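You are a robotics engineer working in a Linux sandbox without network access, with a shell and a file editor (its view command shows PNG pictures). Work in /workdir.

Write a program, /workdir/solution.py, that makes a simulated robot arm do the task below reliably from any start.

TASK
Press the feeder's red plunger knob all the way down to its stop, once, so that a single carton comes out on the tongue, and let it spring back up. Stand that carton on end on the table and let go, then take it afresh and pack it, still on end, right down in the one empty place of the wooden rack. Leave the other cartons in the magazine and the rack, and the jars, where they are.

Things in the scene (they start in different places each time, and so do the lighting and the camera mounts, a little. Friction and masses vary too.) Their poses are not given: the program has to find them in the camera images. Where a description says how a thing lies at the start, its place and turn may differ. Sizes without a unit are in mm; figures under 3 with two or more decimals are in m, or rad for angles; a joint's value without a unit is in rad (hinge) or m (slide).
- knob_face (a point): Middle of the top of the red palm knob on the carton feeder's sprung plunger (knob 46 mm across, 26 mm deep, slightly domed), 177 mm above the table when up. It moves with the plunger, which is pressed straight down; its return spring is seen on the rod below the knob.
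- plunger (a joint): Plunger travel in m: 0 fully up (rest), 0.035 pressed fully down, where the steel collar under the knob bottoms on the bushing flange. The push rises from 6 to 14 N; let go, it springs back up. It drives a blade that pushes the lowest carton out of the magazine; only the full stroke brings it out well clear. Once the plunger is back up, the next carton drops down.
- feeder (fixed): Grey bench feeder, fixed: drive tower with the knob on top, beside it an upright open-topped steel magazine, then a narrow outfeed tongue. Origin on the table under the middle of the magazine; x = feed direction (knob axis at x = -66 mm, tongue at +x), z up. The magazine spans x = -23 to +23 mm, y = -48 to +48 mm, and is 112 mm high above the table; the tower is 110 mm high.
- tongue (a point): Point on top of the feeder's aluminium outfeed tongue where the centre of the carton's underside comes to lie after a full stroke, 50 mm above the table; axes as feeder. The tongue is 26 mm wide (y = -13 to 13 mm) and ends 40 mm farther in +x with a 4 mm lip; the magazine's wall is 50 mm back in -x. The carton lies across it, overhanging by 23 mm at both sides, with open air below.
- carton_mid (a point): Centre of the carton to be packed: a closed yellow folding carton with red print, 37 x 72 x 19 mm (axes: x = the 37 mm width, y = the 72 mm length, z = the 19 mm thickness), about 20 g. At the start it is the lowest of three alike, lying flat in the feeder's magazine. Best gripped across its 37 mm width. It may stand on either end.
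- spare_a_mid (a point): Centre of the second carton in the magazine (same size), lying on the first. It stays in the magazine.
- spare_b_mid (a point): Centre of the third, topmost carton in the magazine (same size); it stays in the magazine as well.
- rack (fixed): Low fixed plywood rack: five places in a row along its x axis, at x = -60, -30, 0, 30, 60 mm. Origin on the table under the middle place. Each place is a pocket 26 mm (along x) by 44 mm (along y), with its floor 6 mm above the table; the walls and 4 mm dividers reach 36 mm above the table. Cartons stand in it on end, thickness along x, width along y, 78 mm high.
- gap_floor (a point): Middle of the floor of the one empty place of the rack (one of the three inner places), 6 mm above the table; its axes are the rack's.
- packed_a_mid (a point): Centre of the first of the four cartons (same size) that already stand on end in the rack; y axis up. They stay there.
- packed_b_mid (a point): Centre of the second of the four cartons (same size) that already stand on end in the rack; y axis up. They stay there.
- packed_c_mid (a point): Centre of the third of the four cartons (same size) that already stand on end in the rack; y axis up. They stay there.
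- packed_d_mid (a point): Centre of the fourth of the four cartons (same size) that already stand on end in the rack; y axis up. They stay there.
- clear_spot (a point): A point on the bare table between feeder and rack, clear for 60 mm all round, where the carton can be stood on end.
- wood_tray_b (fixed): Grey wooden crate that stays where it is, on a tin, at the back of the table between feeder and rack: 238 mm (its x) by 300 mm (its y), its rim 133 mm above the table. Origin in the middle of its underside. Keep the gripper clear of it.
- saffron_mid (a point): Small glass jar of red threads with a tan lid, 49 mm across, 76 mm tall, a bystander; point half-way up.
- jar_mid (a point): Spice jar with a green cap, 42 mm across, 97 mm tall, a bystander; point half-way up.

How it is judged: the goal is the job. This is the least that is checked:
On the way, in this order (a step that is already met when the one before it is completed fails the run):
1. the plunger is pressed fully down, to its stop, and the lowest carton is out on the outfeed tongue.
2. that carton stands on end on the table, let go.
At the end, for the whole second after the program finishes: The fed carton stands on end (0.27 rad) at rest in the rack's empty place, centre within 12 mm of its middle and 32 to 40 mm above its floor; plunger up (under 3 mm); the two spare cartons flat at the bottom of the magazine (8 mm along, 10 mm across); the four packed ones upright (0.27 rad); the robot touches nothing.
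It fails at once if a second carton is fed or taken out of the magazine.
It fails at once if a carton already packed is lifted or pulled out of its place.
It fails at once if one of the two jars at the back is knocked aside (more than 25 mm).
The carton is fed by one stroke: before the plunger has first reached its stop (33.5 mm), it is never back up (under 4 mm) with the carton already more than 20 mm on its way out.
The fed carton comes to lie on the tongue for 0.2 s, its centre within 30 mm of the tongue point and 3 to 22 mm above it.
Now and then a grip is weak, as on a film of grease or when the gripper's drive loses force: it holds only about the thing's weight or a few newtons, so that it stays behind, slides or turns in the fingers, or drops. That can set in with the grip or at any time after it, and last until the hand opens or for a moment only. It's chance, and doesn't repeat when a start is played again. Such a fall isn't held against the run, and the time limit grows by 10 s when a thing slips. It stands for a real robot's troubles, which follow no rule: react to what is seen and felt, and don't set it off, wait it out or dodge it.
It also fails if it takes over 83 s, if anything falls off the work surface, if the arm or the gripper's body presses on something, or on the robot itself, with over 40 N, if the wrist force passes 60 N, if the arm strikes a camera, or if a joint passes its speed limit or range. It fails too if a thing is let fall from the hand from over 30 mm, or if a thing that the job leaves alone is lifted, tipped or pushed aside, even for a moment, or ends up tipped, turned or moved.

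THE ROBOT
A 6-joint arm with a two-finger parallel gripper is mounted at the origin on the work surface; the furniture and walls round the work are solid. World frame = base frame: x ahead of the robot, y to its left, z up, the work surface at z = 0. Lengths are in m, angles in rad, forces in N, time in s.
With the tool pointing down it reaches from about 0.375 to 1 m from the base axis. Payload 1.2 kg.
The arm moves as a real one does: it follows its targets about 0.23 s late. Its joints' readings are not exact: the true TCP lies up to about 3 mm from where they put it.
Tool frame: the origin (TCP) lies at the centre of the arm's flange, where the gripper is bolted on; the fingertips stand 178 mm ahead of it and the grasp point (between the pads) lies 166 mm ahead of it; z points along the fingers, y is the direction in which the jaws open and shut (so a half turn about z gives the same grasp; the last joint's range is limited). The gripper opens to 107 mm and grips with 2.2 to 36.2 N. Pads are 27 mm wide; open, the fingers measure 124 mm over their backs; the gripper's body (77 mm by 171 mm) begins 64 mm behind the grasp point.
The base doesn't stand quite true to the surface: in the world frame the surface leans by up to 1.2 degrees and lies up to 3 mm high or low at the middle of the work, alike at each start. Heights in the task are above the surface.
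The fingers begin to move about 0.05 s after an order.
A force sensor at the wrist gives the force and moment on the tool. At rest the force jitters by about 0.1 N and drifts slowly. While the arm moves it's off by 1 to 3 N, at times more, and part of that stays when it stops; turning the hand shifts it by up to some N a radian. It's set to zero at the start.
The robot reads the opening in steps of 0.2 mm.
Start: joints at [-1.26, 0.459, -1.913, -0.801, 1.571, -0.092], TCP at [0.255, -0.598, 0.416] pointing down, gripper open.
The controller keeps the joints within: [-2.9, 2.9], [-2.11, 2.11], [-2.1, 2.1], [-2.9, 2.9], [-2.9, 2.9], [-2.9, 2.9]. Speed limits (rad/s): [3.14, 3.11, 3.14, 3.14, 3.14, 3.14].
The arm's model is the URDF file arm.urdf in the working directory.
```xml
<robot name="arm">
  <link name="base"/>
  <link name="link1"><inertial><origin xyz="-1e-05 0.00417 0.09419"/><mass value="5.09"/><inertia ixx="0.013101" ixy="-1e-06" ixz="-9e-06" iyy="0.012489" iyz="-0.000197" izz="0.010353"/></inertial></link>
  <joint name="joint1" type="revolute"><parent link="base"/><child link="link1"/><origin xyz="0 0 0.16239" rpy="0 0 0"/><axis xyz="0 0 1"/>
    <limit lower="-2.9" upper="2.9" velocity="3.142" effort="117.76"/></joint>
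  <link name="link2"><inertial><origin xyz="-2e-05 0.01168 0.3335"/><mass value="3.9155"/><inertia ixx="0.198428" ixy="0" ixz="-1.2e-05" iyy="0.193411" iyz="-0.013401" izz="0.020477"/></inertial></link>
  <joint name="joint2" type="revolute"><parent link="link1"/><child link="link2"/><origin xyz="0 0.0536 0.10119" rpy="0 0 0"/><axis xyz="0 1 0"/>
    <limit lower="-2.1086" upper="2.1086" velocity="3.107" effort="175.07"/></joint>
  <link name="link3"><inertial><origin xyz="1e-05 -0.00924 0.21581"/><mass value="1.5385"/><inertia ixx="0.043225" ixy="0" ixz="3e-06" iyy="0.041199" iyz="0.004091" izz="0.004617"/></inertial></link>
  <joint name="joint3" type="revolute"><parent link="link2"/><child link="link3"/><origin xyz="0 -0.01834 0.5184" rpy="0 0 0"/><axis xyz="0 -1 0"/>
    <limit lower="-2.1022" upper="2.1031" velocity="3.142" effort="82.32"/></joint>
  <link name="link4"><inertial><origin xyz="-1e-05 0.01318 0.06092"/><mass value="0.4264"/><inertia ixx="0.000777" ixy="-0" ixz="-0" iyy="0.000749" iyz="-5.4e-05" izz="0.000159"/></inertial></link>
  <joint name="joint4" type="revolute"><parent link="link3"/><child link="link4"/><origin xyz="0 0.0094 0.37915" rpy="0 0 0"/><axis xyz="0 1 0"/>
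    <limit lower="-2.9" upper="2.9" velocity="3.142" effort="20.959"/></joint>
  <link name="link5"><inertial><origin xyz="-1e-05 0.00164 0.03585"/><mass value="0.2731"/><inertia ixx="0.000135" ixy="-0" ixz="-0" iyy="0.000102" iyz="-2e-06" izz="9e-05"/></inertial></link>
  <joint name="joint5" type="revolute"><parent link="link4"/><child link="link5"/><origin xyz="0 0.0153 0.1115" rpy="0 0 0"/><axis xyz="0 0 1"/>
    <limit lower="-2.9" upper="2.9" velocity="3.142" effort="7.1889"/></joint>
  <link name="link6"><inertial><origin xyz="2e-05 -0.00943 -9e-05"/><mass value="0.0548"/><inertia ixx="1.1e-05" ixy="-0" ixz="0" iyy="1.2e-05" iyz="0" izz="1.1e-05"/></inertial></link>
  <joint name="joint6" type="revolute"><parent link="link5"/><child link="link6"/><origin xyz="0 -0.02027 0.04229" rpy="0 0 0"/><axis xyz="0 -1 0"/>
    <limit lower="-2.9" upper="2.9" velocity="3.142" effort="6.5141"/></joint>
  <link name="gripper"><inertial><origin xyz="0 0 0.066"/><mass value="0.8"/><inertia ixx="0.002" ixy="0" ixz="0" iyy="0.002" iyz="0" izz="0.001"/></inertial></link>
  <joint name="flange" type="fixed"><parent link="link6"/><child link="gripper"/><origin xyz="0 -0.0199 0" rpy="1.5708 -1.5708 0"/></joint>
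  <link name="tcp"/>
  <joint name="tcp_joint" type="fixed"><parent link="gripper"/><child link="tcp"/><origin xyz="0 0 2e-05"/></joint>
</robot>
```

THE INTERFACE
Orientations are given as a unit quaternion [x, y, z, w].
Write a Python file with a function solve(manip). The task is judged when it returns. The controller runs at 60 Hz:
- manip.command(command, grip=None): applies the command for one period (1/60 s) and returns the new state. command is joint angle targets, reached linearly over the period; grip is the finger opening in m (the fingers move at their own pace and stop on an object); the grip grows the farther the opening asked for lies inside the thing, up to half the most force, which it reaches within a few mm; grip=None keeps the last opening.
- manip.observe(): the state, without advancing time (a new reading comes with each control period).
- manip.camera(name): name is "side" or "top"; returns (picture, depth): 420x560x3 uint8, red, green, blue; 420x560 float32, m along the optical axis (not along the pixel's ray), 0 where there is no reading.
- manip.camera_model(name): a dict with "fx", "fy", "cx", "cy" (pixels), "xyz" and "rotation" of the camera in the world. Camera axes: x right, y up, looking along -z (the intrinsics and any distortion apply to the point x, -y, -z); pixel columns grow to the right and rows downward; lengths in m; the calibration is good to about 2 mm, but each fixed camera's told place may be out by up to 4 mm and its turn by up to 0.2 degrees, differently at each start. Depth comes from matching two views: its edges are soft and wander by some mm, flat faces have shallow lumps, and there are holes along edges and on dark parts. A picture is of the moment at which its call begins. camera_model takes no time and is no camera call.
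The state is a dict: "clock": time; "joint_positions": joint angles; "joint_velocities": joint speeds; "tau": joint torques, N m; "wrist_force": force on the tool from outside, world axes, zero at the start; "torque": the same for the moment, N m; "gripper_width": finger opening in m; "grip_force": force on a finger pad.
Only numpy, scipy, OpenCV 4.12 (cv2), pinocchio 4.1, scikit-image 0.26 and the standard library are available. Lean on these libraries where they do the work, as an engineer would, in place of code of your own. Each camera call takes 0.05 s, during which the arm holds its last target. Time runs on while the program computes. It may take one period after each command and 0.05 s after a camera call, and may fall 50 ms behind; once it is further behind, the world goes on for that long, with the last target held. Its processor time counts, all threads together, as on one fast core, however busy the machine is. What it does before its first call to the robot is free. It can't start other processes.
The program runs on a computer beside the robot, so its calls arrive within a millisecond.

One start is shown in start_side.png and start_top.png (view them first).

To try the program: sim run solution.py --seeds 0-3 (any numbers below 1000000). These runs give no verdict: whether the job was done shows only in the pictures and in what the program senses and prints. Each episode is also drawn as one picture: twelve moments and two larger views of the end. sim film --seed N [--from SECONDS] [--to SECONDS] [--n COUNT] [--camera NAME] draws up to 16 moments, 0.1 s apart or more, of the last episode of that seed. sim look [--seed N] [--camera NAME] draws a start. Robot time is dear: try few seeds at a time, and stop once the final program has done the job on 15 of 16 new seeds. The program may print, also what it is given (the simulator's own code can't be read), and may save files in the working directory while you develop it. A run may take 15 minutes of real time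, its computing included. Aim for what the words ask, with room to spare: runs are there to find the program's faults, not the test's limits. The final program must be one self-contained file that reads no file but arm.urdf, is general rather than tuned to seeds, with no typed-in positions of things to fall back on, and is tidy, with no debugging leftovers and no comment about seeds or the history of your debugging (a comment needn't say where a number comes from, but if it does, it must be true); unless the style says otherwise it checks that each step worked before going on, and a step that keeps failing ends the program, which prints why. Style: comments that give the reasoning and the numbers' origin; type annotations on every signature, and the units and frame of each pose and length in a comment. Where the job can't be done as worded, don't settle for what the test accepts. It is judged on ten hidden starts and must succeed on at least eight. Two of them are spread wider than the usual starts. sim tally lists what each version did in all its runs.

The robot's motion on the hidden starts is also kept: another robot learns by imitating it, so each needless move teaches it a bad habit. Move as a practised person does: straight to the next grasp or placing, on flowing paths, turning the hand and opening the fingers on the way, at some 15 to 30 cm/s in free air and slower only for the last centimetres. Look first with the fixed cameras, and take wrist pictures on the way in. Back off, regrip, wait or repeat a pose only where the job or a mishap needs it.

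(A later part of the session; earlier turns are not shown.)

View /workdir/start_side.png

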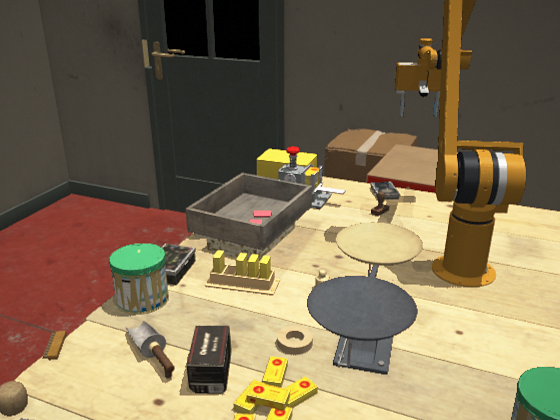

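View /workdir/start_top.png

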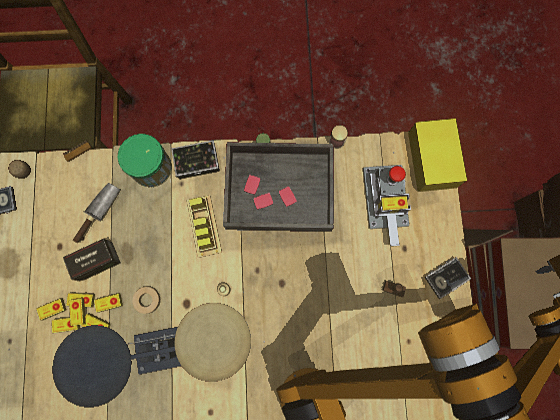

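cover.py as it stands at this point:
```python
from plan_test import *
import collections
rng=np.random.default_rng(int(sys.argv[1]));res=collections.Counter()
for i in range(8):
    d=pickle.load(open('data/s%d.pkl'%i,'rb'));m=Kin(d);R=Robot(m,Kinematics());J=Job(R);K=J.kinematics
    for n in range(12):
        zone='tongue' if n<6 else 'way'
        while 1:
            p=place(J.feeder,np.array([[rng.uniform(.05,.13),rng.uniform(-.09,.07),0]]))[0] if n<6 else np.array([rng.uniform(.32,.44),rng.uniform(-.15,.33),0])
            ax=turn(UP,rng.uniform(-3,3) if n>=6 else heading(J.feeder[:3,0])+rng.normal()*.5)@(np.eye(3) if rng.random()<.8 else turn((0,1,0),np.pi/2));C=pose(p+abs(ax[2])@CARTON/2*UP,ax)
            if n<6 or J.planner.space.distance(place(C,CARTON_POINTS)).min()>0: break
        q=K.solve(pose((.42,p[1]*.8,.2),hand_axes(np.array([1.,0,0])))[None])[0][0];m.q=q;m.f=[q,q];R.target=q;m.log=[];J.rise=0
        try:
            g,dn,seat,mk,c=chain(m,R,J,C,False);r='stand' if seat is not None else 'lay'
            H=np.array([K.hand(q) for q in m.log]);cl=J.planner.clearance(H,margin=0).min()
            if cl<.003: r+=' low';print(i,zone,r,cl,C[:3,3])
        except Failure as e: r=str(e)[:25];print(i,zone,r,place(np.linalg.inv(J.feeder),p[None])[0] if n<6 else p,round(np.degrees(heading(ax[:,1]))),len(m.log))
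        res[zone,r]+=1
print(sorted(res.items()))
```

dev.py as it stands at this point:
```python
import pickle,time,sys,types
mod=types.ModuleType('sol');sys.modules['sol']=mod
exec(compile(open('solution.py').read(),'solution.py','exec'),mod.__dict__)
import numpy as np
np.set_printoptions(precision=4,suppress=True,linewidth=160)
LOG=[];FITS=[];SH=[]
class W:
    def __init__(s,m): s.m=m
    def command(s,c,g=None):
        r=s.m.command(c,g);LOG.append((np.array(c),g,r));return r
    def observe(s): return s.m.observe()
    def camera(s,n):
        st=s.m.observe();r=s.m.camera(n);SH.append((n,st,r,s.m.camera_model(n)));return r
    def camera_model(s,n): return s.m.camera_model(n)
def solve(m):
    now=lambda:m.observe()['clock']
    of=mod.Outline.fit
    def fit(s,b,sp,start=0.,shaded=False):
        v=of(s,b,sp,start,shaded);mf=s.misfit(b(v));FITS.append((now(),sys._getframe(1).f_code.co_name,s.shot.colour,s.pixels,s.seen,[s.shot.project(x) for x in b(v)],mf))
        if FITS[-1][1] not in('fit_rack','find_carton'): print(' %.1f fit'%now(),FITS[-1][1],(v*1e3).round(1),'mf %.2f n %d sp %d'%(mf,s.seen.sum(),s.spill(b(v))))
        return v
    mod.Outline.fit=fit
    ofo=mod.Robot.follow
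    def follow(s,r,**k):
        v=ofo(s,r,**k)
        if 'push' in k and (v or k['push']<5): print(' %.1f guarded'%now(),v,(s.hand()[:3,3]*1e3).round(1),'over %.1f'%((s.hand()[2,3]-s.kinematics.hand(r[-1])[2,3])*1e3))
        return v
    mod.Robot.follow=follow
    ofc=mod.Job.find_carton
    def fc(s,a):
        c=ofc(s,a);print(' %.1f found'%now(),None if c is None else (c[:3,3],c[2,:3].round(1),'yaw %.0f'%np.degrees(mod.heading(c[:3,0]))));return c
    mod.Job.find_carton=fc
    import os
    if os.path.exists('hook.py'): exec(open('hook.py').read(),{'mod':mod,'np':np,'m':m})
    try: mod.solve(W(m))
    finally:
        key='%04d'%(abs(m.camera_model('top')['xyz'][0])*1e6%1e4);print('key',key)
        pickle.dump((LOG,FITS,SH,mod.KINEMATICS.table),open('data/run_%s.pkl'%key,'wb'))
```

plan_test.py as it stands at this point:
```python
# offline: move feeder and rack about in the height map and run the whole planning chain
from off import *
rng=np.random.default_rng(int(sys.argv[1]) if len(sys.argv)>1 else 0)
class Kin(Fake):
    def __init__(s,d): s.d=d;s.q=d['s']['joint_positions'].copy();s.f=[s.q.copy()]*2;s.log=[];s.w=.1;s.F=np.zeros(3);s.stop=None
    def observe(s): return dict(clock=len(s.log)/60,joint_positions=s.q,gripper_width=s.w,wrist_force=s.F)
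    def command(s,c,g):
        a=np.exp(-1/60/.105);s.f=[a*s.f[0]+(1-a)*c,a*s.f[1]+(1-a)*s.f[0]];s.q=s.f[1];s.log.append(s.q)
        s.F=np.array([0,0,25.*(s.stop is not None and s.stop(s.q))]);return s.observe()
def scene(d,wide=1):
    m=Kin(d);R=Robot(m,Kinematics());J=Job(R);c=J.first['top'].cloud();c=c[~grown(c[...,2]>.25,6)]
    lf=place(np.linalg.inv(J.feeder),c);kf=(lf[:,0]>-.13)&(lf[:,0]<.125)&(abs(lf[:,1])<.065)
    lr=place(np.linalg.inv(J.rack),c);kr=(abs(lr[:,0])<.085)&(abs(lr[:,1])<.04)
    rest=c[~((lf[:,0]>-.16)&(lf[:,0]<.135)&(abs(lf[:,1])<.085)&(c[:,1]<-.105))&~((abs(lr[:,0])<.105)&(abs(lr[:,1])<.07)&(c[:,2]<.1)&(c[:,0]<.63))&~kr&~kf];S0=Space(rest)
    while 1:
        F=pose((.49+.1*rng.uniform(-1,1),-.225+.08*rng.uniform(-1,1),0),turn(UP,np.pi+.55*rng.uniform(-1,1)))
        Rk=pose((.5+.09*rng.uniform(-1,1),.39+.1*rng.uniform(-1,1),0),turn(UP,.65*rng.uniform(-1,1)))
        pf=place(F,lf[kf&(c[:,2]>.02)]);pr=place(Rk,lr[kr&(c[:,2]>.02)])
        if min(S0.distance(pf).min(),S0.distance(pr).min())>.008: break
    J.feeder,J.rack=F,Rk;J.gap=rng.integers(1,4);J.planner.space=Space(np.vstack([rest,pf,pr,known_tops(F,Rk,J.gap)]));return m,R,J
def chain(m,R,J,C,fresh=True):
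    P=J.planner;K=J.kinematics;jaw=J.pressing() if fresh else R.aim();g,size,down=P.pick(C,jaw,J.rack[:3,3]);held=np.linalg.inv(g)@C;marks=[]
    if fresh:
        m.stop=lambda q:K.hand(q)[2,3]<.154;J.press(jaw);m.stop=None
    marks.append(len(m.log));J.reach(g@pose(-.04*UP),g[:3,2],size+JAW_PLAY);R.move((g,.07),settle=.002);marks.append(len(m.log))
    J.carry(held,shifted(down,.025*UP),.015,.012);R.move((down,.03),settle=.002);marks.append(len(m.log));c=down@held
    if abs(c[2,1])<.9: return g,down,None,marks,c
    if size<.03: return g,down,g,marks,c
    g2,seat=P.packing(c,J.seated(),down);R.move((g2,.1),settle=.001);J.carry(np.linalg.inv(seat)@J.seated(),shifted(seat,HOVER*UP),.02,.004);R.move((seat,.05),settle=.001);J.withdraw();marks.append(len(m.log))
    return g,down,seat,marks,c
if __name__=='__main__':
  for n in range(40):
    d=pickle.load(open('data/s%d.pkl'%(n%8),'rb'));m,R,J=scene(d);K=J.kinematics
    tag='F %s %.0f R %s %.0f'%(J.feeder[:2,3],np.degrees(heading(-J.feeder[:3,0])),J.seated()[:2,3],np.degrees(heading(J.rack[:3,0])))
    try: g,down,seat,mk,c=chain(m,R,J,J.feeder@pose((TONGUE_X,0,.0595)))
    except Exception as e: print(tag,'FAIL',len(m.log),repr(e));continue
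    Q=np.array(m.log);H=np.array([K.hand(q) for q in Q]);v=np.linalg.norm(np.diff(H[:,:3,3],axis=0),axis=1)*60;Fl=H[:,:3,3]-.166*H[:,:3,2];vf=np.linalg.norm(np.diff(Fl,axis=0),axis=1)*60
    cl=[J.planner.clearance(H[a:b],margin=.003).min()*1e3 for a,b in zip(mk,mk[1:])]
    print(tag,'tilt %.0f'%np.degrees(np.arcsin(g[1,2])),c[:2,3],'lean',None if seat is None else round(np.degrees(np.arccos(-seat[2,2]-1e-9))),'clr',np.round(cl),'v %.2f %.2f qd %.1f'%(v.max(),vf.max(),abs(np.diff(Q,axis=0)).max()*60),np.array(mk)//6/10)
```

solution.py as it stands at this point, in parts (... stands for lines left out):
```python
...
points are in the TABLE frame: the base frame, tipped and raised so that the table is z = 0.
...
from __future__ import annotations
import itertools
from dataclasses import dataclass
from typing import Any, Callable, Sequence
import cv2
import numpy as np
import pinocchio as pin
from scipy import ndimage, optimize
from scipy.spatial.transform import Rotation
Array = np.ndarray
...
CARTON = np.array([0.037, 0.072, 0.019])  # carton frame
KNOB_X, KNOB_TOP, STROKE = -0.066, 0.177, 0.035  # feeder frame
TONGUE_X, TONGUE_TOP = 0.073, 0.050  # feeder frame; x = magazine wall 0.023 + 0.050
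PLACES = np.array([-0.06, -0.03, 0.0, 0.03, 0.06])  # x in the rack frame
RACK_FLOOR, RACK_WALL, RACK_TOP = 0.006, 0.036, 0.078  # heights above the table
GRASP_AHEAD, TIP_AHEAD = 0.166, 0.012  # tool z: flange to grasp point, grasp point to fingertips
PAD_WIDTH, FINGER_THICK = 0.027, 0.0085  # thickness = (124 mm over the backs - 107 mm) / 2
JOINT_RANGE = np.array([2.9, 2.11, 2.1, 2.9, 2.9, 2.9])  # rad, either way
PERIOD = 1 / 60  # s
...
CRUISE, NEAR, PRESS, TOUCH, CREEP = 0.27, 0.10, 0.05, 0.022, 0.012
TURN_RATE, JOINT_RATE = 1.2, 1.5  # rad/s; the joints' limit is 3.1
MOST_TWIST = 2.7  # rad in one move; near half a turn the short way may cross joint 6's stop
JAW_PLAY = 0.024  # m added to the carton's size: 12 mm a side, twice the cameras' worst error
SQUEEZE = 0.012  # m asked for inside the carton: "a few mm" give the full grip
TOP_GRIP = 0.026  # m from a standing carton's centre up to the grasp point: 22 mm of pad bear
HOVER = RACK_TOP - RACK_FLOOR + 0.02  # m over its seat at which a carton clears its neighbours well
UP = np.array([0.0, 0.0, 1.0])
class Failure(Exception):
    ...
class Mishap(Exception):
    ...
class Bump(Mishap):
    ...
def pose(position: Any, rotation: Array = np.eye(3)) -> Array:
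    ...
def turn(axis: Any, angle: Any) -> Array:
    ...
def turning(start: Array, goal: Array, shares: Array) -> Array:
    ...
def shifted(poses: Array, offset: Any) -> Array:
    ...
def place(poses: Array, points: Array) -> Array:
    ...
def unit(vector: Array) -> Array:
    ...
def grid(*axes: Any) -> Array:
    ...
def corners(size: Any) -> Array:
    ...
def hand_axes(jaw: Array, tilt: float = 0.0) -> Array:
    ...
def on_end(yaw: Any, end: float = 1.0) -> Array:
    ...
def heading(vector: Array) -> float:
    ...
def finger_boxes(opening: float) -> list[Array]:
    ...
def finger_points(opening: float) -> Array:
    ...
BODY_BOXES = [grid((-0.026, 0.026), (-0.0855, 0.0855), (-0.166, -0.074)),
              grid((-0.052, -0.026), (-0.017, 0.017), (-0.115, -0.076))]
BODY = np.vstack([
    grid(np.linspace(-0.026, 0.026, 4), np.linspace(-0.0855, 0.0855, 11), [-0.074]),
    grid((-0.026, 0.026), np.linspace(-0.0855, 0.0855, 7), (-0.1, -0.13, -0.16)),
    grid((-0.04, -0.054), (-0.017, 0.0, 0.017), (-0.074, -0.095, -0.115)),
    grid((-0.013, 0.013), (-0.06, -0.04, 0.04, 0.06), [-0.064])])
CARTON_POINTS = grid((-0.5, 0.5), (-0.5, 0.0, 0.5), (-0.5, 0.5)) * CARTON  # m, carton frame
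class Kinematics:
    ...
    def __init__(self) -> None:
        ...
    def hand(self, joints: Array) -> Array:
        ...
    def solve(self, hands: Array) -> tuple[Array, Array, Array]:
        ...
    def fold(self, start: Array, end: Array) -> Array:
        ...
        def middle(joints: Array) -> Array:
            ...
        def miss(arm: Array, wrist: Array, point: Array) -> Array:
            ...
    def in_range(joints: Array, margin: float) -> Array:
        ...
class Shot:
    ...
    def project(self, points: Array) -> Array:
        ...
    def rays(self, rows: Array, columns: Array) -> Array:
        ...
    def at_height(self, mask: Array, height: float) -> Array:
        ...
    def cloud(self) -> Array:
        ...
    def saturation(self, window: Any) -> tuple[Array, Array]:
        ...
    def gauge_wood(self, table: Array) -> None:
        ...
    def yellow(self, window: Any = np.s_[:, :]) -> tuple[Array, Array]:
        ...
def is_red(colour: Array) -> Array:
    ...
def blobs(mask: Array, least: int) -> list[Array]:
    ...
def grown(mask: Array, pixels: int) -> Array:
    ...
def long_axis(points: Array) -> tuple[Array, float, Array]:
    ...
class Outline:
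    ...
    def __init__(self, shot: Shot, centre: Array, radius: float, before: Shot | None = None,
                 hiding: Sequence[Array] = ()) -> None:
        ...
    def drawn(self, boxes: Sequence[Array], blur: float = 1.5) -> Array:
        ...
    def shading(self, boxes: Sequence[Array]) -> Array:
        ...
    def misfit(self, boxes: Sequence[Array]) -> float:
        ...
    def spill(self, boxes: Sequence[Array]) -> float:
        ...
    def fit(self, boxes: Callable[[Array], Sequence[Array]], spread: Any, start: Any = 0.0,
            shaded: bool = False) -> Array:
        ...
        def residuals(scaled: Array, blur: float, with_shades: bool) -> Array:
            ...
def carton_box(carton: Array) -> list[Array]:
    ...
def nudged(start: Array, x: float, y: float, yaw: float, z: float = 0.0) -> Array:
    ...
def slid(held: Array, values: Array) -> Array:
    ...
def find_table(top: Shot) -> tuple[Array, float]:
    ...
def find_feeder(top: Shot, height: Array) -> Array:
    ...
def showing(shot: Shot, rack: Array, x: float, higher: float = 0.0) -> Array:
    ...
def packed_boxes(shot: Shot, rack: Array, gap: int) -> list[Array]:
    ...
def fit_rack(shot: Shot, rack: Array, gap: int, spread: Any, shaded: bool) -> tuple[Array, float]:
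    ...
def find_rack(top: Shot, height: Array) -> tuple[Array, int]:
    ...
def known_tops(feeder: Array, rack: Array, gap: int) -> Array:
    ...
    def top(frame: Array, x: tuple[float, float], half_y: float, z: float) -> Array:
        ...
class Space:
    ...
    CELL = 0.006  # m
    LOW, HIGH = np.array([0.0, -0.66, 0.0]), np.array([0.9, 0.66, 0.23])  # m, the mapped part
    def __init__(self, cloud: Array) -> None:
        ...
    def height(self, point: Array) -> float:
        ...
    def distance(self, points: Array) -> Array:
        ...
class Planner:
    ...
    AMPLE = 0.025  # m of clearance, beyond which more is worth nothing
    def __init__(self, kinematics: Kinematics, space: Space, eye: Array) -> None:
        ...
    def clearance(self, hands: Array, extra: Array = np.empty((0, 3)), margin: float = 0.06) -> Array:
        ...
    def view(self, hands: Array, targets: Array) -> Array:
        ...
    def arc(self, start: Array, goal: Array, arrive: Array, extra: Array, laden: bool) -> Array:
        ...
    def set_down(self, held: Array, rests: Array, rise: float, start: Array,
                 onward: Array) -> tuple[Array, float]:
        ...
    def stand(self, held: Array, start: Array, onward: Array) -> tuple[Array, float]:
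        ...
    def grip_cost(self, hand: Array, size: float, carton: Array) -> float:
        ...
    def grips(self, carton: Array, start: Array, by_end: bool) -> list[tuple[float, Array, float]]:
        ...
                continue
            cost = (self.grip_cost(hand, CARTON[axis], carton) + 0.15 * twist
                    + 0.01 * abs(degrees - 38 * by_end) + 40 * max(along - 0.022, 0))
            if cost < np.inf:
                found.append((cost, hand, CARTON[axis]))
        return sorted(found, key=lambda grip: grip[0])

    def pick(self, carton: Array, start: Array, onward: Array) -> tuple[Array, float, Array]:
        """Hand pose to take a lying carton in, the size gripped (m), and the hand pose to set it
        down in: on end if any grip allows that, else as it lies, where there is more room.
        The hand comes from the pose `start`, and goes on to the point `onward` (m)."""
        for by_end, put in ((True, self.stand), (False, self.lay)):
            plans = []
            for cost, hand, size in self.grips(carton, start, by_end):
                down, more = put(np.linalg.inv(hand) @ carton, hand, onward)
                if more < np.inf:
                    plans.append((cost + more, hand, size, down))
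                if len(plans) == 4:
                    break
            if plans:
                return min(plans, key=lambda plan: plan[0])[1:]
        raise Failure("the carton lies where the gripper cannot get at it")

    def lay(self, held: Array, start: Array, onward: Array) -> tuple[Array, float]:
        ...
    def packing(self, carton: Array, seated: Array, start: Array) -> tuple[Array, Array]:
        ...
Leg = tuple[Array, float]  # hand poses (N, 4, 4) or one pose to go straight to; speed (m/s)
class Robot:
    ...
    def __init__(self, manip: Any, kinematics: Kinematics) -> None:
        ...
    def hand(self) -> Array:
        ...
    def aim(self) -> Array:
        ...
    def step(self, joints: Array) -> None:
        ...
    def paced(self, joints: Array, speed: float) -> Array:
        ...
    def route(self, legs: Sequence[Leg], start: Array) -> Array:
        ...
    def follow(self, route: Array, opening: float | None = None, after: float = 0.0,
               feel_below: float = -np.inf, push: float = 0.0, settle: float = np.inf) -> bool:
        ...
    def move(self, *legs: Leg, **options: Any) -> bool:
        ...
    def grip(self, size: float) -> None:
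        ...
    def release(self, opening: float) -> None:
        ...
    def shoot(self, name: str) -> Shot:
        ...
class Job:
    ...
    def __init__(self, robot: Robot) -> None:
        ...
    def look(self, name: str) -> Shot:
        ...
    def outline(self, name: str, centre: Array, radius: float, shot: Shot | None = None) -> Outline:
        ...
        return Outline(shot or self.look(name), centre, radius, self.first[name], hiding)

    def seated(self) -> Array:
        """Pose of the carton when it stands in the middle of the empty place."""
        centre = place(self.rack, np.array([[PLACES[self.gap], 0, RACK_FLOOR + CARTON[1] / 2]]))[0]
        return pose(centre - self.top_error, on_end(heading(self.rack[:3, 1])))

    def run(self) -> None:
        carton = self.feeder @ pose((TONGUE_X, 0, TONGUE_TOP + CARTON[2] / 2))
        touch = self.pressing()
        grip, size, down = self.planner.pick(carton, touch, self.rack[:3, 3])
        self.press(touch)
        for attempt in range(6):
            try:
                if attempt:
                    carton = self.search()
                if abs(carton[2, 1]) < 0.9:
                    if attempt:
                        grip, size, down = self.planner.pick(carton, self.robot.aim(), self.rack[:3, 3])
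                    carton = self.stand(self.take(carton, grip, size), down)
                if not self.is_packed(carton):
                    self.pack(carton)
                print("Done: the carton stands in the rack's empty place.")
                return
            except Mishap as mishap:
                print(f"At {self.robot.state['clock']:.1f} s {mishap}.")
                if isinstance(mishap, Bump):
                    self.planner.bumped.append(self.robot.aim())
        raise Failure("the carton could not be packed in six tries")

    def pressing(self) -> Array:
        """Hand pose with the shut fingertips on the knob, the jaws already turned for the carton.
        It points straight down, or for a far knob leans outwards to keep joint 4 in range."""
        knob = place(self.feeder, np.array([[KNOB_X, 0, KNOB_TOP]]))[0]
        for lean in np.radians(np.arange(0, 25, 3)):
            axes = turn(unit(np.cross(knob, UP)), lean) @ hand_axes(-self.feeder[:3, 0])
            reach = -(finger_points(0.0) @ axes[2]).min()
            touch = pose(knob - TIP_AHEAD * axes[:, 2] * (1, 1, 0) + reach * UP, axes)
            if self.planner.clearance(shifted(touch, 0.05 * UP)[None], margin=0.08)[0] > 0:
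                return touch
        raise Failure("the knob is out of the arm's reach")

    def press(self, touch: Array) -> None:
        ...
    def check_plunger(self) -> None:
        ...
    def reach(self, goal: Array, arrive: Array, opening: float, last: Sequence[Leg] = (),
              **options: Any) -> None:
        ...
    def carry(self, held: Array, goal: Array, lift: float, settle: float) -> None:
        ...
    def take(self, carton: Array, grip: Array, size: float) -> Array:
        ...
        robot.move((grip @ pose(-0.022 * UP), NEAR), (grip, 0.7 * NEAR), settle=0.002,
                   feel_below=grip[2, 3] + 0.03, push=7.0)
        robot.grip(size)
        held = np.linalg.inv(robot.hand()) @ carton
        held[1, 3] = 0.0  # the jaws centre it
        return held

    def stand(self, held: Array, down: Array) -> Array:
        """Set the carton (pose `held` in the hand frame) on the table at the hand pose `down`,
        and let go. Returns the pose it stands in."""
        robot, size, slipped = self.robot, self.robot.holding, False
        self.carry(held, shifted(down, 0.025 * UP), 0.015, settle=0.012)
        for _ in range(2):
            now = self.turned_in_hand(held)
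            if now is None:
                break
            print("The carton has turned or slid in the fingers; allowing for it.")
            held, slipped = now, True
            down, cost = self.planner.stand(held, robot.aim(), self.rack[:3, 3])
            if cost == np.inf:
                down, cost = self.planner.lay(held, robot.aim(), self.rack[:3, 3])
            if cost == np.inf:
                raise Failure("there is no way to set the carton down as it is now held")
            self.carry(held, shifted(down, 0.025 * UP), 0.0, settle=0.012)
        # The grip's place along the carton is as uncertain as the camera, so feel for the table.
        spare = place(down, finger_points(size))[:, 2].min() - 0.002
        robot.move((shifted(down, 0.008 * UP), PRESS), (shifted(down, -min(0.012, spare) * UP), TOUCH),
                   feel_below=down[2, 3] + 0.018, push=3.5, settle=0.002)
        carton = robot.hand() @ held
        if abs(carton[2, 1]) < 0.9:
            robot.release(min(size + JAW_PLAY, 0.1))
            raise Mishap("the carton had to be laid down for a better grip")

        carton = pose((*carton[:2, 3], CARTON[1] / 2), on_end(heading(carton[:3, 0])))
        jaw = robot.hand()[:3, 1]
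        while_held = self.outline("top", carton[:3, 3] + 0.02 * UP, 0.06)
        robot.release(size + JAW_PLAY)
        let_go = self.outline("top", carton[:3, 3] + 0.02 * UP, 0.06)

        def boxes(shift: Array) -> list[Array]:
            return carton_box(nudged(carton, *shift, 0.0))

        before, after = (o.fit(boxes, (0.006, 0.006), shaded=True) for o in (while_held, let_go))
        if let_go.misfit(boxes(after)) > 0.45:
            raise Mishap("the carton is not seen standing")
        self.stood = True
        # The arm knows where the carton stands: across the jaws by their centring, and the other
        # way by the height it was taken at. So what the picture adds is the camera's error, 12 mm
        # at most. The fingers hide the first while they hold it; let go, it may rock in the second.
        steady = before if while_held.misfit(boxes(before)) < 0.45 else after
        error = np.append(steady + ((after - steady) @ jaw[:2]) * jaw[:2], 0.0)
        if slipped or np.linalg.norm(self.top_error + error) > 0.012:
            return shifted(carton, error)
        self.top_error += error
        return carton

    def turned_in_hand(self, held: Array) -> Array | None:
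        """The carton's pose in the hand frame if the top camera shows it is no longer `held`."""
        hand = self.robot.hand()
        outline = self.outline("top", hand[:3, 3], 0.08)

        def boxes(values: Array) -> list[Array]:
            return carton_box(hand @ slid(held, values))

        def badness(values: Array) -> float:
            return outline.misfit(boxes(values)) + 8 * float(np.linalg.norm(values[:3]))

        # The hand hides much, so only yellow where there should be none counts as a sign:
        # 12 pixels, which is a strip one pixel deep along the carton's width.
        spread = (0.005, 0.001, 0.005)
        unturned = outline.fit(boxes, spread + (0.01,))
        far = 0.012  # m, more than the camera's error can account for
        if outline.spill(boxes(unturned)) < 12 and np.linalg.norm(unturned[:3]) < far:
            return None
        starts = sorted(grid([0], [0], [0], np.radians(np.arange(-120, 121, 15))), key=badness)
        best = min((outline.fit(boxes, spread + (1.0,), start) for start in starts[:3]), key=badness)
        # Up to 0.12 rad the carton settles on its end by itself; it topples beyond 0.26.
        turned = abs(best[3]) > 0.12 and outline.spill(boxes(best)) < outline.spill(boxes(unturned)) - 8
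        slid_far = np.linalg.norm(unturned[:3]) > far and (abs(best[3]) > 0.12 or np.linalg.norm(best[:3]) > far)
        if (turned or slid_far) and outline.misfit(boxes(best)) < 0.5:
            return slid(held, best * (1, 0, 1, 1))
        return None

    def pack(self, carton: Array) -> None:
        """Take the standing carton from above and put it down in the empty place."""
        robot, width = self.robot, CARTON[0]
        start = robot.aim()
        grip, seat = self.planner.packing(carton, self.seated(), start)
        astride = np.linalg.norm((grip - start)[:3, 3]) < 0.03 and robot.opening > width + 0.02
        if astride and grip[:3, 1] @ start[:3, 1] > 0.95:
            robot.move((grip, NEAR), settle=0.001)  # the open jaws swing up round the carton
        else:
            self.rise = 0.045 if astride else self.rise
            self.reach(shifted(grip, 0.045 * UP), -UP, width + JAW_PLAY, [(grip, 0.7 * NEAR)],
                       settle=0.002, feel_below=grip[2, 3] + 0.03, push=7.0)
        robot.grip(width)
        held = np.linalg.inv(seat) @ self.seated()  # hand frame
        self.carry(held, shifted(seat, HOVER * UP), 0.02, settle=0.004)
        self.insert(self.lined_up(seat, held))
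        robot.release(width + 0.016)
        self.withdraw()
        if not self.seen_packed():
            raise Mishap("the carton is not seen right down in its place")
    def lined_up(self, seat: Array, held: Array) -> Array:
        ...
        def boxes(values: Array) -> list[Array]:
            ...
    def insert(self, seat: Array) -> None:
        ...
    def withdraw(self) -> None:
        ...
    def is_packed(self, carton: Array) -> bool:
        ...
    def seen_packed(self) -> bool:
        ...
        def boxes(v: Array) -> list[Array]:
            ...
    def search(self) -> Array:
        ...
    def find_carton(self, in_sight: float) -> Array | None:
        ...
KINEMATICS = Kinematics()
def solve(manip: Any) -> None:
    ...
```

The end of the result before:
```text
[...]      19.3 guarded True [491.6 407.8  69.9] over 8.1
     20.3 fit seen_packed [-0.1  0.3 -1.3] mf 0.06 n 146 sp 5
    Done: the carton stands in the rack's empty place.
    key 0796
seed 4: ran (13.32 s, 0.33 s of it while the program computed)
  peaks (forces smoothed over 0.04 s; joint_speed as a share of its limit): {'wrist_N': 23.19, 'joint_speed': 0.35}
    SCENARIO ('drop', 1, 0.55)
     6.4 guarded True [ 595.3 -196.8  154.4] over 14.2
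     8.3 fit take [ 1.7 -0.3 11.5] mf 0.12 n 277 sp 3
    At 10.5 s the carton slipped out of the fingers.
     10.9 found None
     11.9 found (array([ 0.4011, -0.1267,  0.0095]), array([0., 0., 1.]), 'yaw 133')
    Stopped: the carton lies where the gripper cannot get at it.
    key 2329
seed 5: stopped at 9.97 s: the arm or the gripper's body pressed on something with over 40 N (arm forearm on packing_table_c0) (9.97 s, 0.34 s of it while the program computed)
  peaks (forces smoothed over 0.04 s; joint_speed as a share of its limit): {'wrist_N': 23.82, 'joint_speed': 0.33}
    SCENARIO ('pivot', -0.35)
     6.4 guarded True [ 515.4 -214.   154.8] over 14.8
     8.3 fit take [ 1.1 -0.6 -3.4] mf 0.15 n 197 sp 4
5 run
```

```bash
cd /workdir; mv hook.py hook_off.py; sed -i "s/not in('fit_rack','find_carton')/not in('fit_rack','find_carton','take') and not(FITS[-1][1]=='<genexpr>' and len(sp)==4 and sp[3]>.1)/" dev.py; sim run dev.py --seeds 10-21 | grep -v "drawn\|printed" | cut -c1-130
```

```text
seed 10: ran (21.48 s, 0.33 s of it while the program computed)
  peaks (forces smoothed over 0.04 s; joint_speed as a share of its limit): {'wrist_N': 23.66, 'joint_speed': 0.39}
     6.4 guarded True [ 568.1 -211.2  155.1] over 15.1
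     11.3 fit turned_in_hand [ 2.1 -0.  -1.7 -0.1] mf 0.05 n 70 sp 2
     12.5 guarded True [ 334.9 -115.3   55.6] over 9.6
     12.8 fit <genexpr> [0.1 3.6] mf 0.07 n 69 sp 2
     12.8 fit <genexpr> [-1.   2.9] mf 0.18 n 90 sp 3
     17.2 fit <genexpr> [-0.4 -0.6 -4.5  0.1] mf 0.14 n 147 sp 4
     19.2 guarded True [541.1 339.1  66.1] over 7.6
     20.2 fit seen_packed [ 0.4 -0.7 -2.5] mf 0.13 n 85 sp 4
    Done: the carton stands in the rack's empty place.
    key 8906
seed 11: ran (20.67 s, 0.39 s of it while the program computed)
  peaks (forces smoothed over 0.04 s; joint_speed as a share of its limit): {'wrist_N': 23.53, 'joint_speed': 0.39}
     6.4 guarded True [ 557.5 -213.   154.9] over 14.9
     11.4 fit turned_in_hand [ 0.6 -0.  -0.5 -0. ] mf 0.17 n 52 sp 3
     12.4 guarded True [334.4 -25.5  60.6] over 14.6
     12.7 fit <genexpr> [-1.4  0.4] mf 0.16 n 63 sp 2
     12.7 fit <genexpr> [-6.  -0.4] mf 0.09 n 96 sp 4
     16.3 fit <genexpr> [ 0.5 -0.2 -1.1 -0. ] mf 0.13 n 170 sp 6
     18.3 guarded True [413.9 317.2  68.4] over 6.5
     19.3 fit seen_packed [-0.5 -0.3 -0.4] mf 0.10 n 185 sp 8
    Done: the carton stands in the rack's empty place.
    key 8126
seed 12: ran (21.32 s, 0.29 s of it while the program computed)
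  peaks (forces smoothed over 0.04 s; joint_speed as a share of its limit): {'wrist_N': 23.36, 'joint_speed': 0.39}
     6.5 guarded True [ 582.5 -227.2  153.7] over 13.7
     11.5 fit turned_in_hand [ 4.3  0.  -2.7 -0.2] mf 1.00 n 30 sp 1
     12.7 guarded True [335.  -85.4  57. ] over 11.0
     13.0 fit <genexpr> [0.  4.8] mf 0.05 n 60 sp 1
     13.0 fit <genexpr> [-1.   4.7] mf 0.13 n 85 sp 2
     17.1 fit <genexpr> [ 1.  -0.6 -5.8  0. ] mf 0.12 n 183 sp 6
     19.0 guarded True [489.  362.8  66.9] over 9.6
     20.0 fit seen_packed [-0.7 -0.1  0.2] mf 0.08 n 167 sp 5
    Done: the carton stands in the rack's empty place.
    key 2084
seed 13: ran (21.16 s, 0.34 s of it while the program computed)
  peaks (forces smoothed over 0.04 s; joint_speed as a share of its limit): {'wrist_N': 23.1, 'joint_speed': 0.39}
     6.5 guarded True [ 572.7 -214.5  154. ] over 14.0
     11.4 fit turned_in_hand [ 1.8  0.  -1.4 -0.1] mf 0.05 n 73 sp 2
     12.5 guarded True [ 335.  -115.3   58.8] over 12.8
     12.7 fit <genexpr> [-0.2  1.5] mf 0.07 n 77 sp 2
     12.7 fit <genexpr> [-0.   1.4] mf 0.15 n 104 sp 4
     16.8 fit <genexpr> [-1.1 -0.3 -1.3 -0. ] mf 0.13 n 159 sp 6
     18.9 guarded True [484.4 290.8  67.9] over 6.2
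     19.9 fit seen_packed [-1.2  0.3 -0.9] mf 0.07 n 156 sp 6
    Done: the carton stands in the rack's empty place.
    key 9983
seed 14: ran (21.41 s, 0.31 s of it while the program computed)
  peaks (forces smoothed over 0.04 s; joint_speed as a share of its limit): {'wrist_N': 22.83, 'joint_speed': 0.37}
     6.5 guarded True [ 579.3 -242.9  154.9] over 14.3
     11.6 fit turned_in_hand [ 1.4 -0.2  4.1 -8.7] mf 0.07 n 78 sp 2
     12.4 guarded True [ 333.8 -124.6   64.8] over 18.8
     12.7 fit <genexpr> [-0.5  4.5] mf 0.12 n 97 sp 2
     12.7 fit <genexpr> [-1.2  4.7] mf 0.10 n 129 sp 5
     17.1 fit <genexpr> [ 1.1 -0.6 -1.6  0. ] mf 0.09 n 259 sp 5
     19.1 guarded True [480.  402.6  68.4] over 7.0
     20.1 fit seen_packed [-1.   1.2 -2. ] mf 0.07 n 140 sp 5
    Done: the carton stands in the rack's empty place.
    key 6156
seed 15: ran (20.92 s, 0.26 s of it while the program computed)
  peaks (forces smoothed over 0.04 s; joint_speed as a share of its limit): {'wrist_N': 23.65, 'joint_speed': 0.39}
     6.3 guarded True [ 559.8 -196.5  155.1] over 15.1
     11.3 fit turned_in_hand [ 1.9 -0.  -1.4 -0.1] mf 0.06 n 59 sp 2
     12.5 guarded True [334.3 -25.4  55.2] over 9.2
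     12.8 fit <genexpr> [0.3 3.8] mf 0.15 n 69 sp 2
     12.8 fit <genexpr> [-2.3  2.4] mf 0.22 n 93 sp 3
     16.6 fit <genexpr> [-0.9 -0.4 -3.6  0.1] mf 0.11 n 170 sp 6
     18.6 guarded True [451.6 351.5  67.5] over 8.2
     19.6 fit seen_packed [ 0.  -0.  -1.4] mf 0.06 n 164 sp 4
    Done: the carton stands in the rack's empty place.
    key 8515
seed 16: ran (20.98 s, 0.37 s of it while the program computed)
  peaks (forces smoothed over 0.04 s; joint_speed as a share of its limit): {'wrist_N': 22.86, 'joint_speed': 0.35}
     6.7 guarded True [ 637.7 -239.8  154.7] over 13.3
     11.4 fit turned_in_hand [-2.   0.  -2.3 -7.2] mf 0.07 n 79 sp 3
     12.5 guarded True [ 365.8 -184.9   59. ] over 13.0
     12.8 fit <genexpr> [-1.3 -3.8] mf 0.08 n 105 sp 3
     12.8 fit <genexpr> [-0.1 -3.4] mf 0.11 n 141 sp 5
     17.0 fit <genexpr> [-1.   0.1 11.8 -0.1] mf 0.14 n 226 sp 5
     18.8 guarded True [408.8 346.7  82.5] over 7.7
     19.7 fit seen_packed [-1.3  1.3 -1.3] mf 0.07 n 201 sp 6
    Done: the carton stands in the rack's empty place.
    key 5345
seed 17: ran (21.38 s, 0.35 s of it while the program computed)
  peaks (forces smoothed over 0.04 s; joint_speed as a share of its limit): {'wrist_N': 22.75, 'joint_speed': 0.4}
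     6.6 guarded True [ 633.3 -219.4  153.9] over 13.2
     11.3 fit turned_in_hand [ 3.8 -0.  -2.8 -0.2] mf 0.04 n 56 sp 2
     12.3 guarded True [ 335.  -115.3   59.2] over 13.2
     12.6 fit <genexpr> [-6.1  4.2] mf 0.13 n 67 sp 4
     12.6 fit <genexpr> [-4.1  3.8] mf 0.15 n 89 sp 3
     17.1 fit <genexpr> [ 1.5 -0.5 -4.8  0. ] mf 0.15 n 128 sp 3
     19.1 guarded True [512.3 396.9  67.2] over 8.9
     20.1 fit seen_packed [ 0.2 -0.  -0.5] mf 0.06 n 140 sp 3
    Done: the carton stands in the rack's empty place.
    key 7915
seed 18: ran (20.89 s, 0.36 s of it while the program computed)
  peaks (forces smoothed over 0.04 s; joint_speed as a share of its limit): {'wrist_N': 23.17, 'joint_speed': 0.39}
     6.4 guarded True [ 535.3 -240.2  154.8] over 14.8
     11.2 fit turned_in_hand [ 3.4  0.  -2.1 -0.2] mf 0.09 n 31 sp 1
     12.5 guarded True [335.  -55.3  52.1] over 6.1
     12.8 fit <genexpr> [-0.   6.9] mf 0.04 n 60 sp 2
     12.8 fit <genexpr> [0.  5.4] mf 0.10 n 102 sp 7
     16.7 fit <genexpr> [ 1.3 -0.4 -5.8 -0.1] mf 0.13 n 120 sp 4
     18.6 guarded True [388.1 330.7  66.7] over 9.4
     19.6 fit seen_packed [ 0.3 -0.6  0.1] mf 0.09 n 159 sp 6
    Done: the carton stands in the rack's empty place.
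    key 0342
seed 19: ran (21.57 s, 0.4 s of it while the program computed)
  peaks (forces smoothed over 0.04 s; joint_speed as a share of its limit): {'wrist_N': 23.16, 'joint_speed': 0.39}
     6.6 guarded True [ 580.7 -216.4  154.1] over 14.1
     11.4 fit turned_in_hand [ 4.2 -0.  -3.  -0.2] mf 0.09 n 56 sp 3
     12.8 guarded True [ 334.9 -145.2   52.1] over 6.1
     13.1 fit <genexpr> [0.4 7. ] mf 0.06 n 67 sp 1
     13.1 fit <genexpr> [0.7 6.7] mf 0.16 n 94 sp 2
     17.3 fit <genexpr> [ 1.  -0.4 -2.5 -0. ] mf 0.14 n 167 sp 5
     19.3 guarded True [464.4 289.7  67.7] over 7.2
     20.3 fit seen_packed [-0.3  0.4  0.8] mf 0.05 n 149 sp 5
    Done: the carton stands in the rack's empty place.
    key 0436
seed 20: ran (25.17 s, 0.52 s of it while the program computed)
  peaks (forces smoothed over 0.04 s; joint_speed as a share of its limit): {'wrist_N': 23.47, 'joint_speed': 0.4}
     6.6 guarded True [ 535.4 -263.8  153.7] over 13.7
    At 10.0 s the carton slipped out of the fingers.
     10.4 found None
     11.5 found (array([ 0.3937, -0.2616,  0.0595]), array([0., 0., 1.]), 'yaw 178')
     15.7 fit turned_in_hand [-1.6 -0.   1.2  0.1] mf 0.09 n 72 sp 2
     16.5 guarded True [ 334.8 -115.5   64.5] over 18.5
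     16.8 fit <genexpr> [-2.1 -3.8] mf 0.19 n 71 sp 2
     16.8 fit <genexpr> [-2.4 -4.2] mf 0.22 n 94 sp 4
     20.9 fit <genexpr> [ 0.2 -0.2 -1.   0.1] mf 0.12 n 126 sp 5
     22.9 guarded True [465.1 251.   68.7] over 6.6
     23.9 fit seen_packed [-0.7  0.8  1.4] mf 0.11 n 165 sp 10
    Done: the carton stands in the rack's empty place.
    key 6340
seed 21: ran (21.0 s, 0.32 s of it while the program computed)
  peaks (forces smoothed over 0.04 s; joint_speed as a share of its limit): {'wrist_N': 22.59, 'joint_speed': 0.35}
     6.5 guarded True [ 605.  -228.9  154.9] over 14.4
     11.4 fit turned_in_hand [ 1.6  0.   3.2 -0.2] mf 0.14 n 69 sp 3
     12.2 guarded True [335.7 -94.8  65.1] over 19.1
     12.4 fit <genexpr> [4.8 4. ] mf 0.15 n 91 sp 4
     12.4 fit <genexpr> [1.8 4. ] mf 0.15 n 116 sp 6
     16.7 fit <genexpr> [-4.8 -0.2 -3.1 -0. ] mf 0.15 n 175 sp 5
     18.7 guarded True [484.2 433.4  66.4] over 6.5
     19.7 fit seen_packed [-0.9  0.7 -2.6] mf 0.07 n 223 sp 7
    Done: the carton stands in the rack's empty place.
    key 9107
12 run
```

```bash
cd /workdir; export OMP_NUM_THREADS=1; python - <<'E'
s=open('solution.py').read()
def rep(a,b):
    global s
    assert s.count(a)==1,a
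    s=s.replace(a,b)
def between(a,b,new):
    global s
    assert s.count(a)==1,a
    i=s.index(a);j=s.index(b,i);s=s[:i]+new+s[j:]
rep("onward: Array) -> tuple[Array, float, Array]:","onward: Array) -> tuple[Array, float, Array] | None:")
rep('''and goes on to the point `onward` (m)."""''','''and goes on to the point `onward` (m).
        None if the jaws cannot get round the carton."""''')
rep('''        raise Failure("the carton lies where the gripper cannot get at it")
''','''        return None

    def dragging(self, carton: Array, start: Array) -> tuple[Array, Array]:
        """Hand pose with the shut fingertips on a lying carton, coming from the hand pose `start`,
        and the pull (m) that draws it furthest into the open."""
        top = carton[:3, 3] + (np.abs(carton[2, :3]) @ CARTON / 2 + TIP_AHEAD) * UP
        hands = np.array([pose(top + along * carton[:3, 1], hand_axes(turn(UP, heading(start[:3, 1]) + yaw)[:, 0]))
                          for along in (0, -0.025, 0.025) for yaw in np.radians(np.arange(-90, 91, 15))])
        best: tuple[float, Array, Array] = (np.inf, start, UP)
        for pull in 0.08 * turn(UP, np.radians(np.arange(0, 360, 22.5)))[:, :, 0]:
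            steps = np.outer((0, 0.3, 0.6, 1), pull)
            clear = np.min([self.clearance(shifted(hands, step), finger_points(0.0))
                            for step in (*steps, 0.03 * UP)], 0)
            rubbing = np.maximum(0.01 - self.space.distance(place(carton, CARTON_POINTS) + steps[1:, None]), 0)
            room = min(self.space.distance(carton[:3, 3] + pull), 0.12)
            cost = 5 * (self.AMPLE - clear) + np.repeat((0, 0.02, 0.02), len(hands) // 3) + rubbing.sum() - room
            cost[clear < 0.007] = np.inf
            if cost.min() < best[0]:
                best = cost.min(), hands[np.argmin(cost)], pull
        if best[0] == np.inf:
            raise Failure("the carton lies where the gripper cannot get at it")
        return best[1:]
''')
between("    def run(self","    def pressing(",'''    def run(self) -> None:
        """Feed the carton, then stand and pack it, starting over from wherever a mishap leaves it."""
        carton = self.feeder @ pose((TONGUE_X, 0, TONGUE_TOP + CARTON[2] / 2))
        touch = self.pressing()
        plan = self.planner.pick(carton, touch, self.rack[:3, 3])
        if plan is None:
            raise Failure("there is no room to take a carton off the tongue")
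        self.press(touch)
        for attempt in range(6):
            try:
                if attempt:
                    carton = self.search()
                if abs(carton[2, 1]) < 0.9:
                    if attempt:
                        plan = self.planner.pick(carton, self.robot.aim(), self.rack[:3, 3])
                    if plan is None:
                        self.drag(carton)
                        continue
                    grip, size, down = plan
                    carton = self.stand(self.take(carton, grip, size), down)
                if not self.is_packed(carton):
                    self.pack(carton)
                print("Done: the carton stands in the rack's empty place.")
                return
            except Mishap as mishap:
                print(f"At {self.robot.state['clock']:.1f} s {mishap}.")
                if isinstance(mishap, Bump):
                    self.planner.bumped.append(self.robot.aim())
        raise Failure("the carton could not be packed in six tries")

''')
rep('''    def stand(self, held: Array, down''','''    def drag(self, carton: Array) -> None:
        """Draw a carton that lies hemmed in at this pose into the open, under the fingertips."""
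        print("The carton lies hemmed in; drawing it into the open.")
        robot = self.robot
        touch, pull = self.planner.dragging(carton, robot.aim())
        # It may lie some mm high, on the feeder's base plate.
        self.reach(shifted(touch, 0.04 * UP), -UP, 0.0,
                   [(shifted(touch, 0.015 * UP), NEAR), (shifted(touch, -0.008 * UP), TOUCH)],
                   feel_below=touch[2, 3] + 0.025, push=3.5, settle=0.001)
        pressed = shifted(robot.aim(), -0.0015 * UP)  # the arm gives some 3 N a millimetre
        robot.move((pressed, TOUCH), (shifted(pressed, pull), 0.7 * NEAR), settle=0.003)
        robot.move((shifted(robot.aim(), 0.015 * UP), NEAR))

    def stand(self, held: Array, down''')
open('solution.py','w').write(s)
s=open('plan_test.py').read()
rep("g,size,down=P.pick(C,jaw,J.rack[:3,3]);","pl=P.pick(C,jaw,J.rack[:3,3])\n    if pl is None: P.dragging(C,jaw);raise Failure('drag')\n    g,size,down=pl;")
open('plan_test.py','w').write(s)
s=open('hook_off.py').read()
between("sc={",".get(key","sc={'2329':('drop',1,.55),'0575':('drop',1,.5),'6415':('drop',1,.45),'5360':('drop',2,2.4)}")
open('hook.py','w').write(s)
E
python cover.py 0 | grep -v drag\ ; sim run dev.py --seeds 1,2,4,5 | grep -v "drawn\|printed\|genexpr"
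```

```text
0 tongue the carton lies where the [ 0.052 -0.07   0.   ] -126 0
3 tongue the carton lies where the [ 0.055 -0.029  0.   ] -123 0
3 way the carton lies where the [0.429 0.119 0.   ] 117 0
4 tongue the carton lies where the [ 0.056 -0.01   0.   ] -24 0
4 tongue the carton lies where the [ 0.081 -0.08   0.   ] -118 0
4 tongue the carton lies where the [0.063 0.018 0.   ] -119 0
5 tongue the carton lies where the [ 0.068 -0.032  0.   ] -118 0
5 tongue the carton lies where the [ 0.059 -0.025  0.   ] -98 0
6 tongue the carton lies where the [0.06  0.026 0.   ] -92 0
6 tongue the carton lies where the [0.057 0.021 0.   ] -111 0
6 tongue the carton lies where the [ 0.066 -0.008  0.   ] -73 0
[(('tongue', 'drag'), 13), (('tongue', 'lay'), 12), (('tongue', 'stand'), 13), (('tongue', 'the carton lies where the'), 10), (('way', 'drag'), 2), (('way', 'lay'), 21), (('way', 'stand'), 24), (('way', 'the carton lies where the'), 1)]
seed 1: ran (31.33 s, 0.97 s of it while the program computed)
  peaks (forces smoothed over 0.04 s; joint_speed as a share of its limit): {'wrist_N': 37.65, 'joint_speed': 0.47}
    SCENARIO ('drop', 1, 0.5)
     6.5 guarded True [ 514.2 -188.3  154.9] over 14.9
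    At 10.5 s the carton slipped out of the fingers.
     10.8 found None
     11.9 found (array([ 0.3628, -0.1441,  0.0095]), array([0., 0., 1.]), 'yaw 175')
    The carton lies hemmed in; drawing it into the open.
     14.6 guarded True [ 364.7 -119.    29.9] over 6.9
    At 15.0 s the hand ran into something.
     16.1 found None
     17.2 found (array([ 0.3642, -0.1604,  0.0095]), array([0., 0., 1.]), 'yaw 174')
    The carton lies hemmed in; drawing it into the open.
     19.4 guarded True [ 366.3 -135.3   29.9] over 6.9
    At 19.7 s the hand ran into something.
     20.8 found None
     22.0 found (array([ 0.364 , -0.1768,  0.0095]), array([0., 0., 1.]), 'yaw 174')
    The carton lies hemmed in; drawing it into the open.
     24.2 guarded True [ 363.7 -176.6   30.1] over 7.1
    At 24.6 s the hand ran into something.
     25.7 found None
     26.8 found (array([ 0.3615, -0.1902,  0.0095]), array([0., 0., 1.]), 'yaw 173')
    The carton lies hemmed in; drawing it into the open.
     29.0 guarded True [ 361.2 -190.    30.1] over 7.1
    At 29.4 s the hand ran into something.
    At 30.0 s the hand ran into something.
    Stopped: the carton could not be packed in six tries.
    key 0575
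seed 2: ran (50.54 s, 1.23 s of it while the program computed)
  peaks (forces smoothed over 0.04 s; joint_speed as a share of its limit): {'wrist_N': 24.08, 'joint_speed': 0.39}
    SCENARIO ('drop', 2, 2.4)
     6.4 guarded True [ 509.3 -246.4  154.7] over 14.7
     11.3 fit turned_in_hand [ 2.  -0.  -1.3 -0.1] mf 0.08 n 44 sp 2
     12.4 guarded True [334.9 -55.4  58.1] over 12.1
    At 16.9 s the carton slipped out of the fingers.
     17.2 fit seen_packed [ 12.8 -22.9 -19.3] mf 0.48 n 169 sp 57
     17.3 found (array([0.5651, 0.3011, 0.0095]), array([0., 0., 1.]), 'yaw 119')
     20.9 fit turned_in_hand [0. 0. 0. 0.] mf 1.00 n 0 sp 0
     22.0 guarded True [575.  300.   16.6] over 2.6
    At 22.2 s the carton had to be laid down for a better grip.
     23.4 found None
     24.7 found (array([0.5763, 0.3009, 0.0095]), array([0., 0., 1.]), 'yaw 105')
     28.0 fit turned_in_hand [0. 0. 0. 0.] mf 1.00 n 2 sp 2
     29.0 guarded True [574.9 300.   16.7] over 2.7
    At 29.2 s the carton had to be laid down for a better grip.
     30.4 found None
     31.8 found (array([0.5763, 0.3009, 0.0095]), array([0., 0., 1.]), 'yaw 105')
     35.0 fit turned_in_hand [0. 0. 0. 0.] mf 1.00 n 2 sp 2
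     36.0 guarded True [575.  300.   16.7] over 2.7
    At 36.2 s the carton had to be laid down for a better grip.
     37.5 found None
     38.8 found (array([0.5763, 0.3007, 0.0095]), array([0., 0., 1.]), 'yaw 106')
     42.0 fit turned_in_hand [0. 0. 0. 0.] mf 1.00 n 3 sp 3
     43.1 guarded True [575.  300.   16.7] over 2.7
    At 43.3 s the carton had to be laid down for a better grip.
     44.5 found None
     45.9 found (array([0.5763, 0.3007, 0.0095]), array([0., 0., 1.]), 'yaw 106')
     49.1 fit turned_in_hand [0. 0. 0. 0.] mf 1.00 n 2 sp 2
    At 49.1 s the carton slipped out of the fingers.
    Stopped: the carton could not be packed in six tries.
    key 5360
seed 4: ran (24.74 s, 0.72 s of it while the program computed)
  peaks (forces smoothed over 0.04 s; joint_speed as a share of its limit): {'wrist_N': 23.2, 'joint_speed': 0.35}
    SCENARIO ('drop', 1, 0.55)
     6.5 guarded True [ 595.3 -196.8  154.4] over 14.2
    At 10.6 s the carton slipped out of the fingers.
     11.0 found None
     12.0 found (array([ 0.4009, -0.1258,  0.0095]), array([0., 0., 1.]), 'yaw 133')
    The carton lies hemmed in; drawing it into the open.
     14.2 guarded True [ 400.7 -125.7   30.4] over 7.4
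    At 14.6 s the hand ran into something.
     15.7 found None
     17.1 found (array([ 0.4154, -0.134 ,  0.0095]), array([0., 0., 1.]), 'yaw 132')
    The carton lies hemmed in; drawing it into the open.
     19.4 guarded True [ 396.9 -150.9   30.3] over 7.3
    At 19.8 s the hand ran into something.
    At 20.4 s the hand ran into something.
    At 21.1 s the hand ran into something.
     22.2 found None
     23.4 found (array([ 0.4309, -0.1367,  0.0095]), array([0., 0., 1.]), 'yaw 133')
    The carton lies hemmed in; drawing it into the open.
    Stopped: the carton lies where the gripper cannot get at it.
    key 2329
seed 5: ran (34.72 s, 0.72 s of it while the program computed)
  peaks (forces smoothed over 0.04 s; joint_speed as a share of its limit): {'wrist_N': 23.82, 'joint_speed': 0.33}
    SCENARIO ('drop', 1, 0.45)
     6.4 guarded True [ 515.4 -214.   154.8] over 14.8
    At 10.4 s the carton slipped out of the fingers.
     10.8 found None
     12.0 found (array([ 0.3741, -0.1661,  0.036 ]), array([0., 1., 0.]), 'yaw 75')
    At 15.3 s the fingers stopped at 25 mm, not on the carton.
     16.2 found None
     17.4 found (array([ 0.3755, -0.1666,  0.036 ]), array([0., 1., 0.]), 'yaw 82')
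    At 19.9 s the fingers stopped at 25 mm, not on the carton.
     20.8 found None
     21.9 found (array([ 0.3753, -0.1668,  0.036 ]), array([0., 1., 0.]), 'yaw 80')
    At 24.4 s the fingers stopped at 25 mm, not on the carton.
     25.3 found None
     26.4 found (array([ 0.3737, -0.1659,  0.036 ]), array([0., 1., 0.]), 'yaw 75')
    At 28.9 s the fingers stopped at 25 mm, not on the carton.
     29.8 found None
     30.9 found (array([ 0.3726, -0.1654,  0.036 ]), array([0., 1., 0.]), 'yaw 71')
    At 33.4 s the fingers stopped at 25 mm, not on the carton.
    Stopped: the carton could not be packed in six tries.
    key 6415
4 run
```

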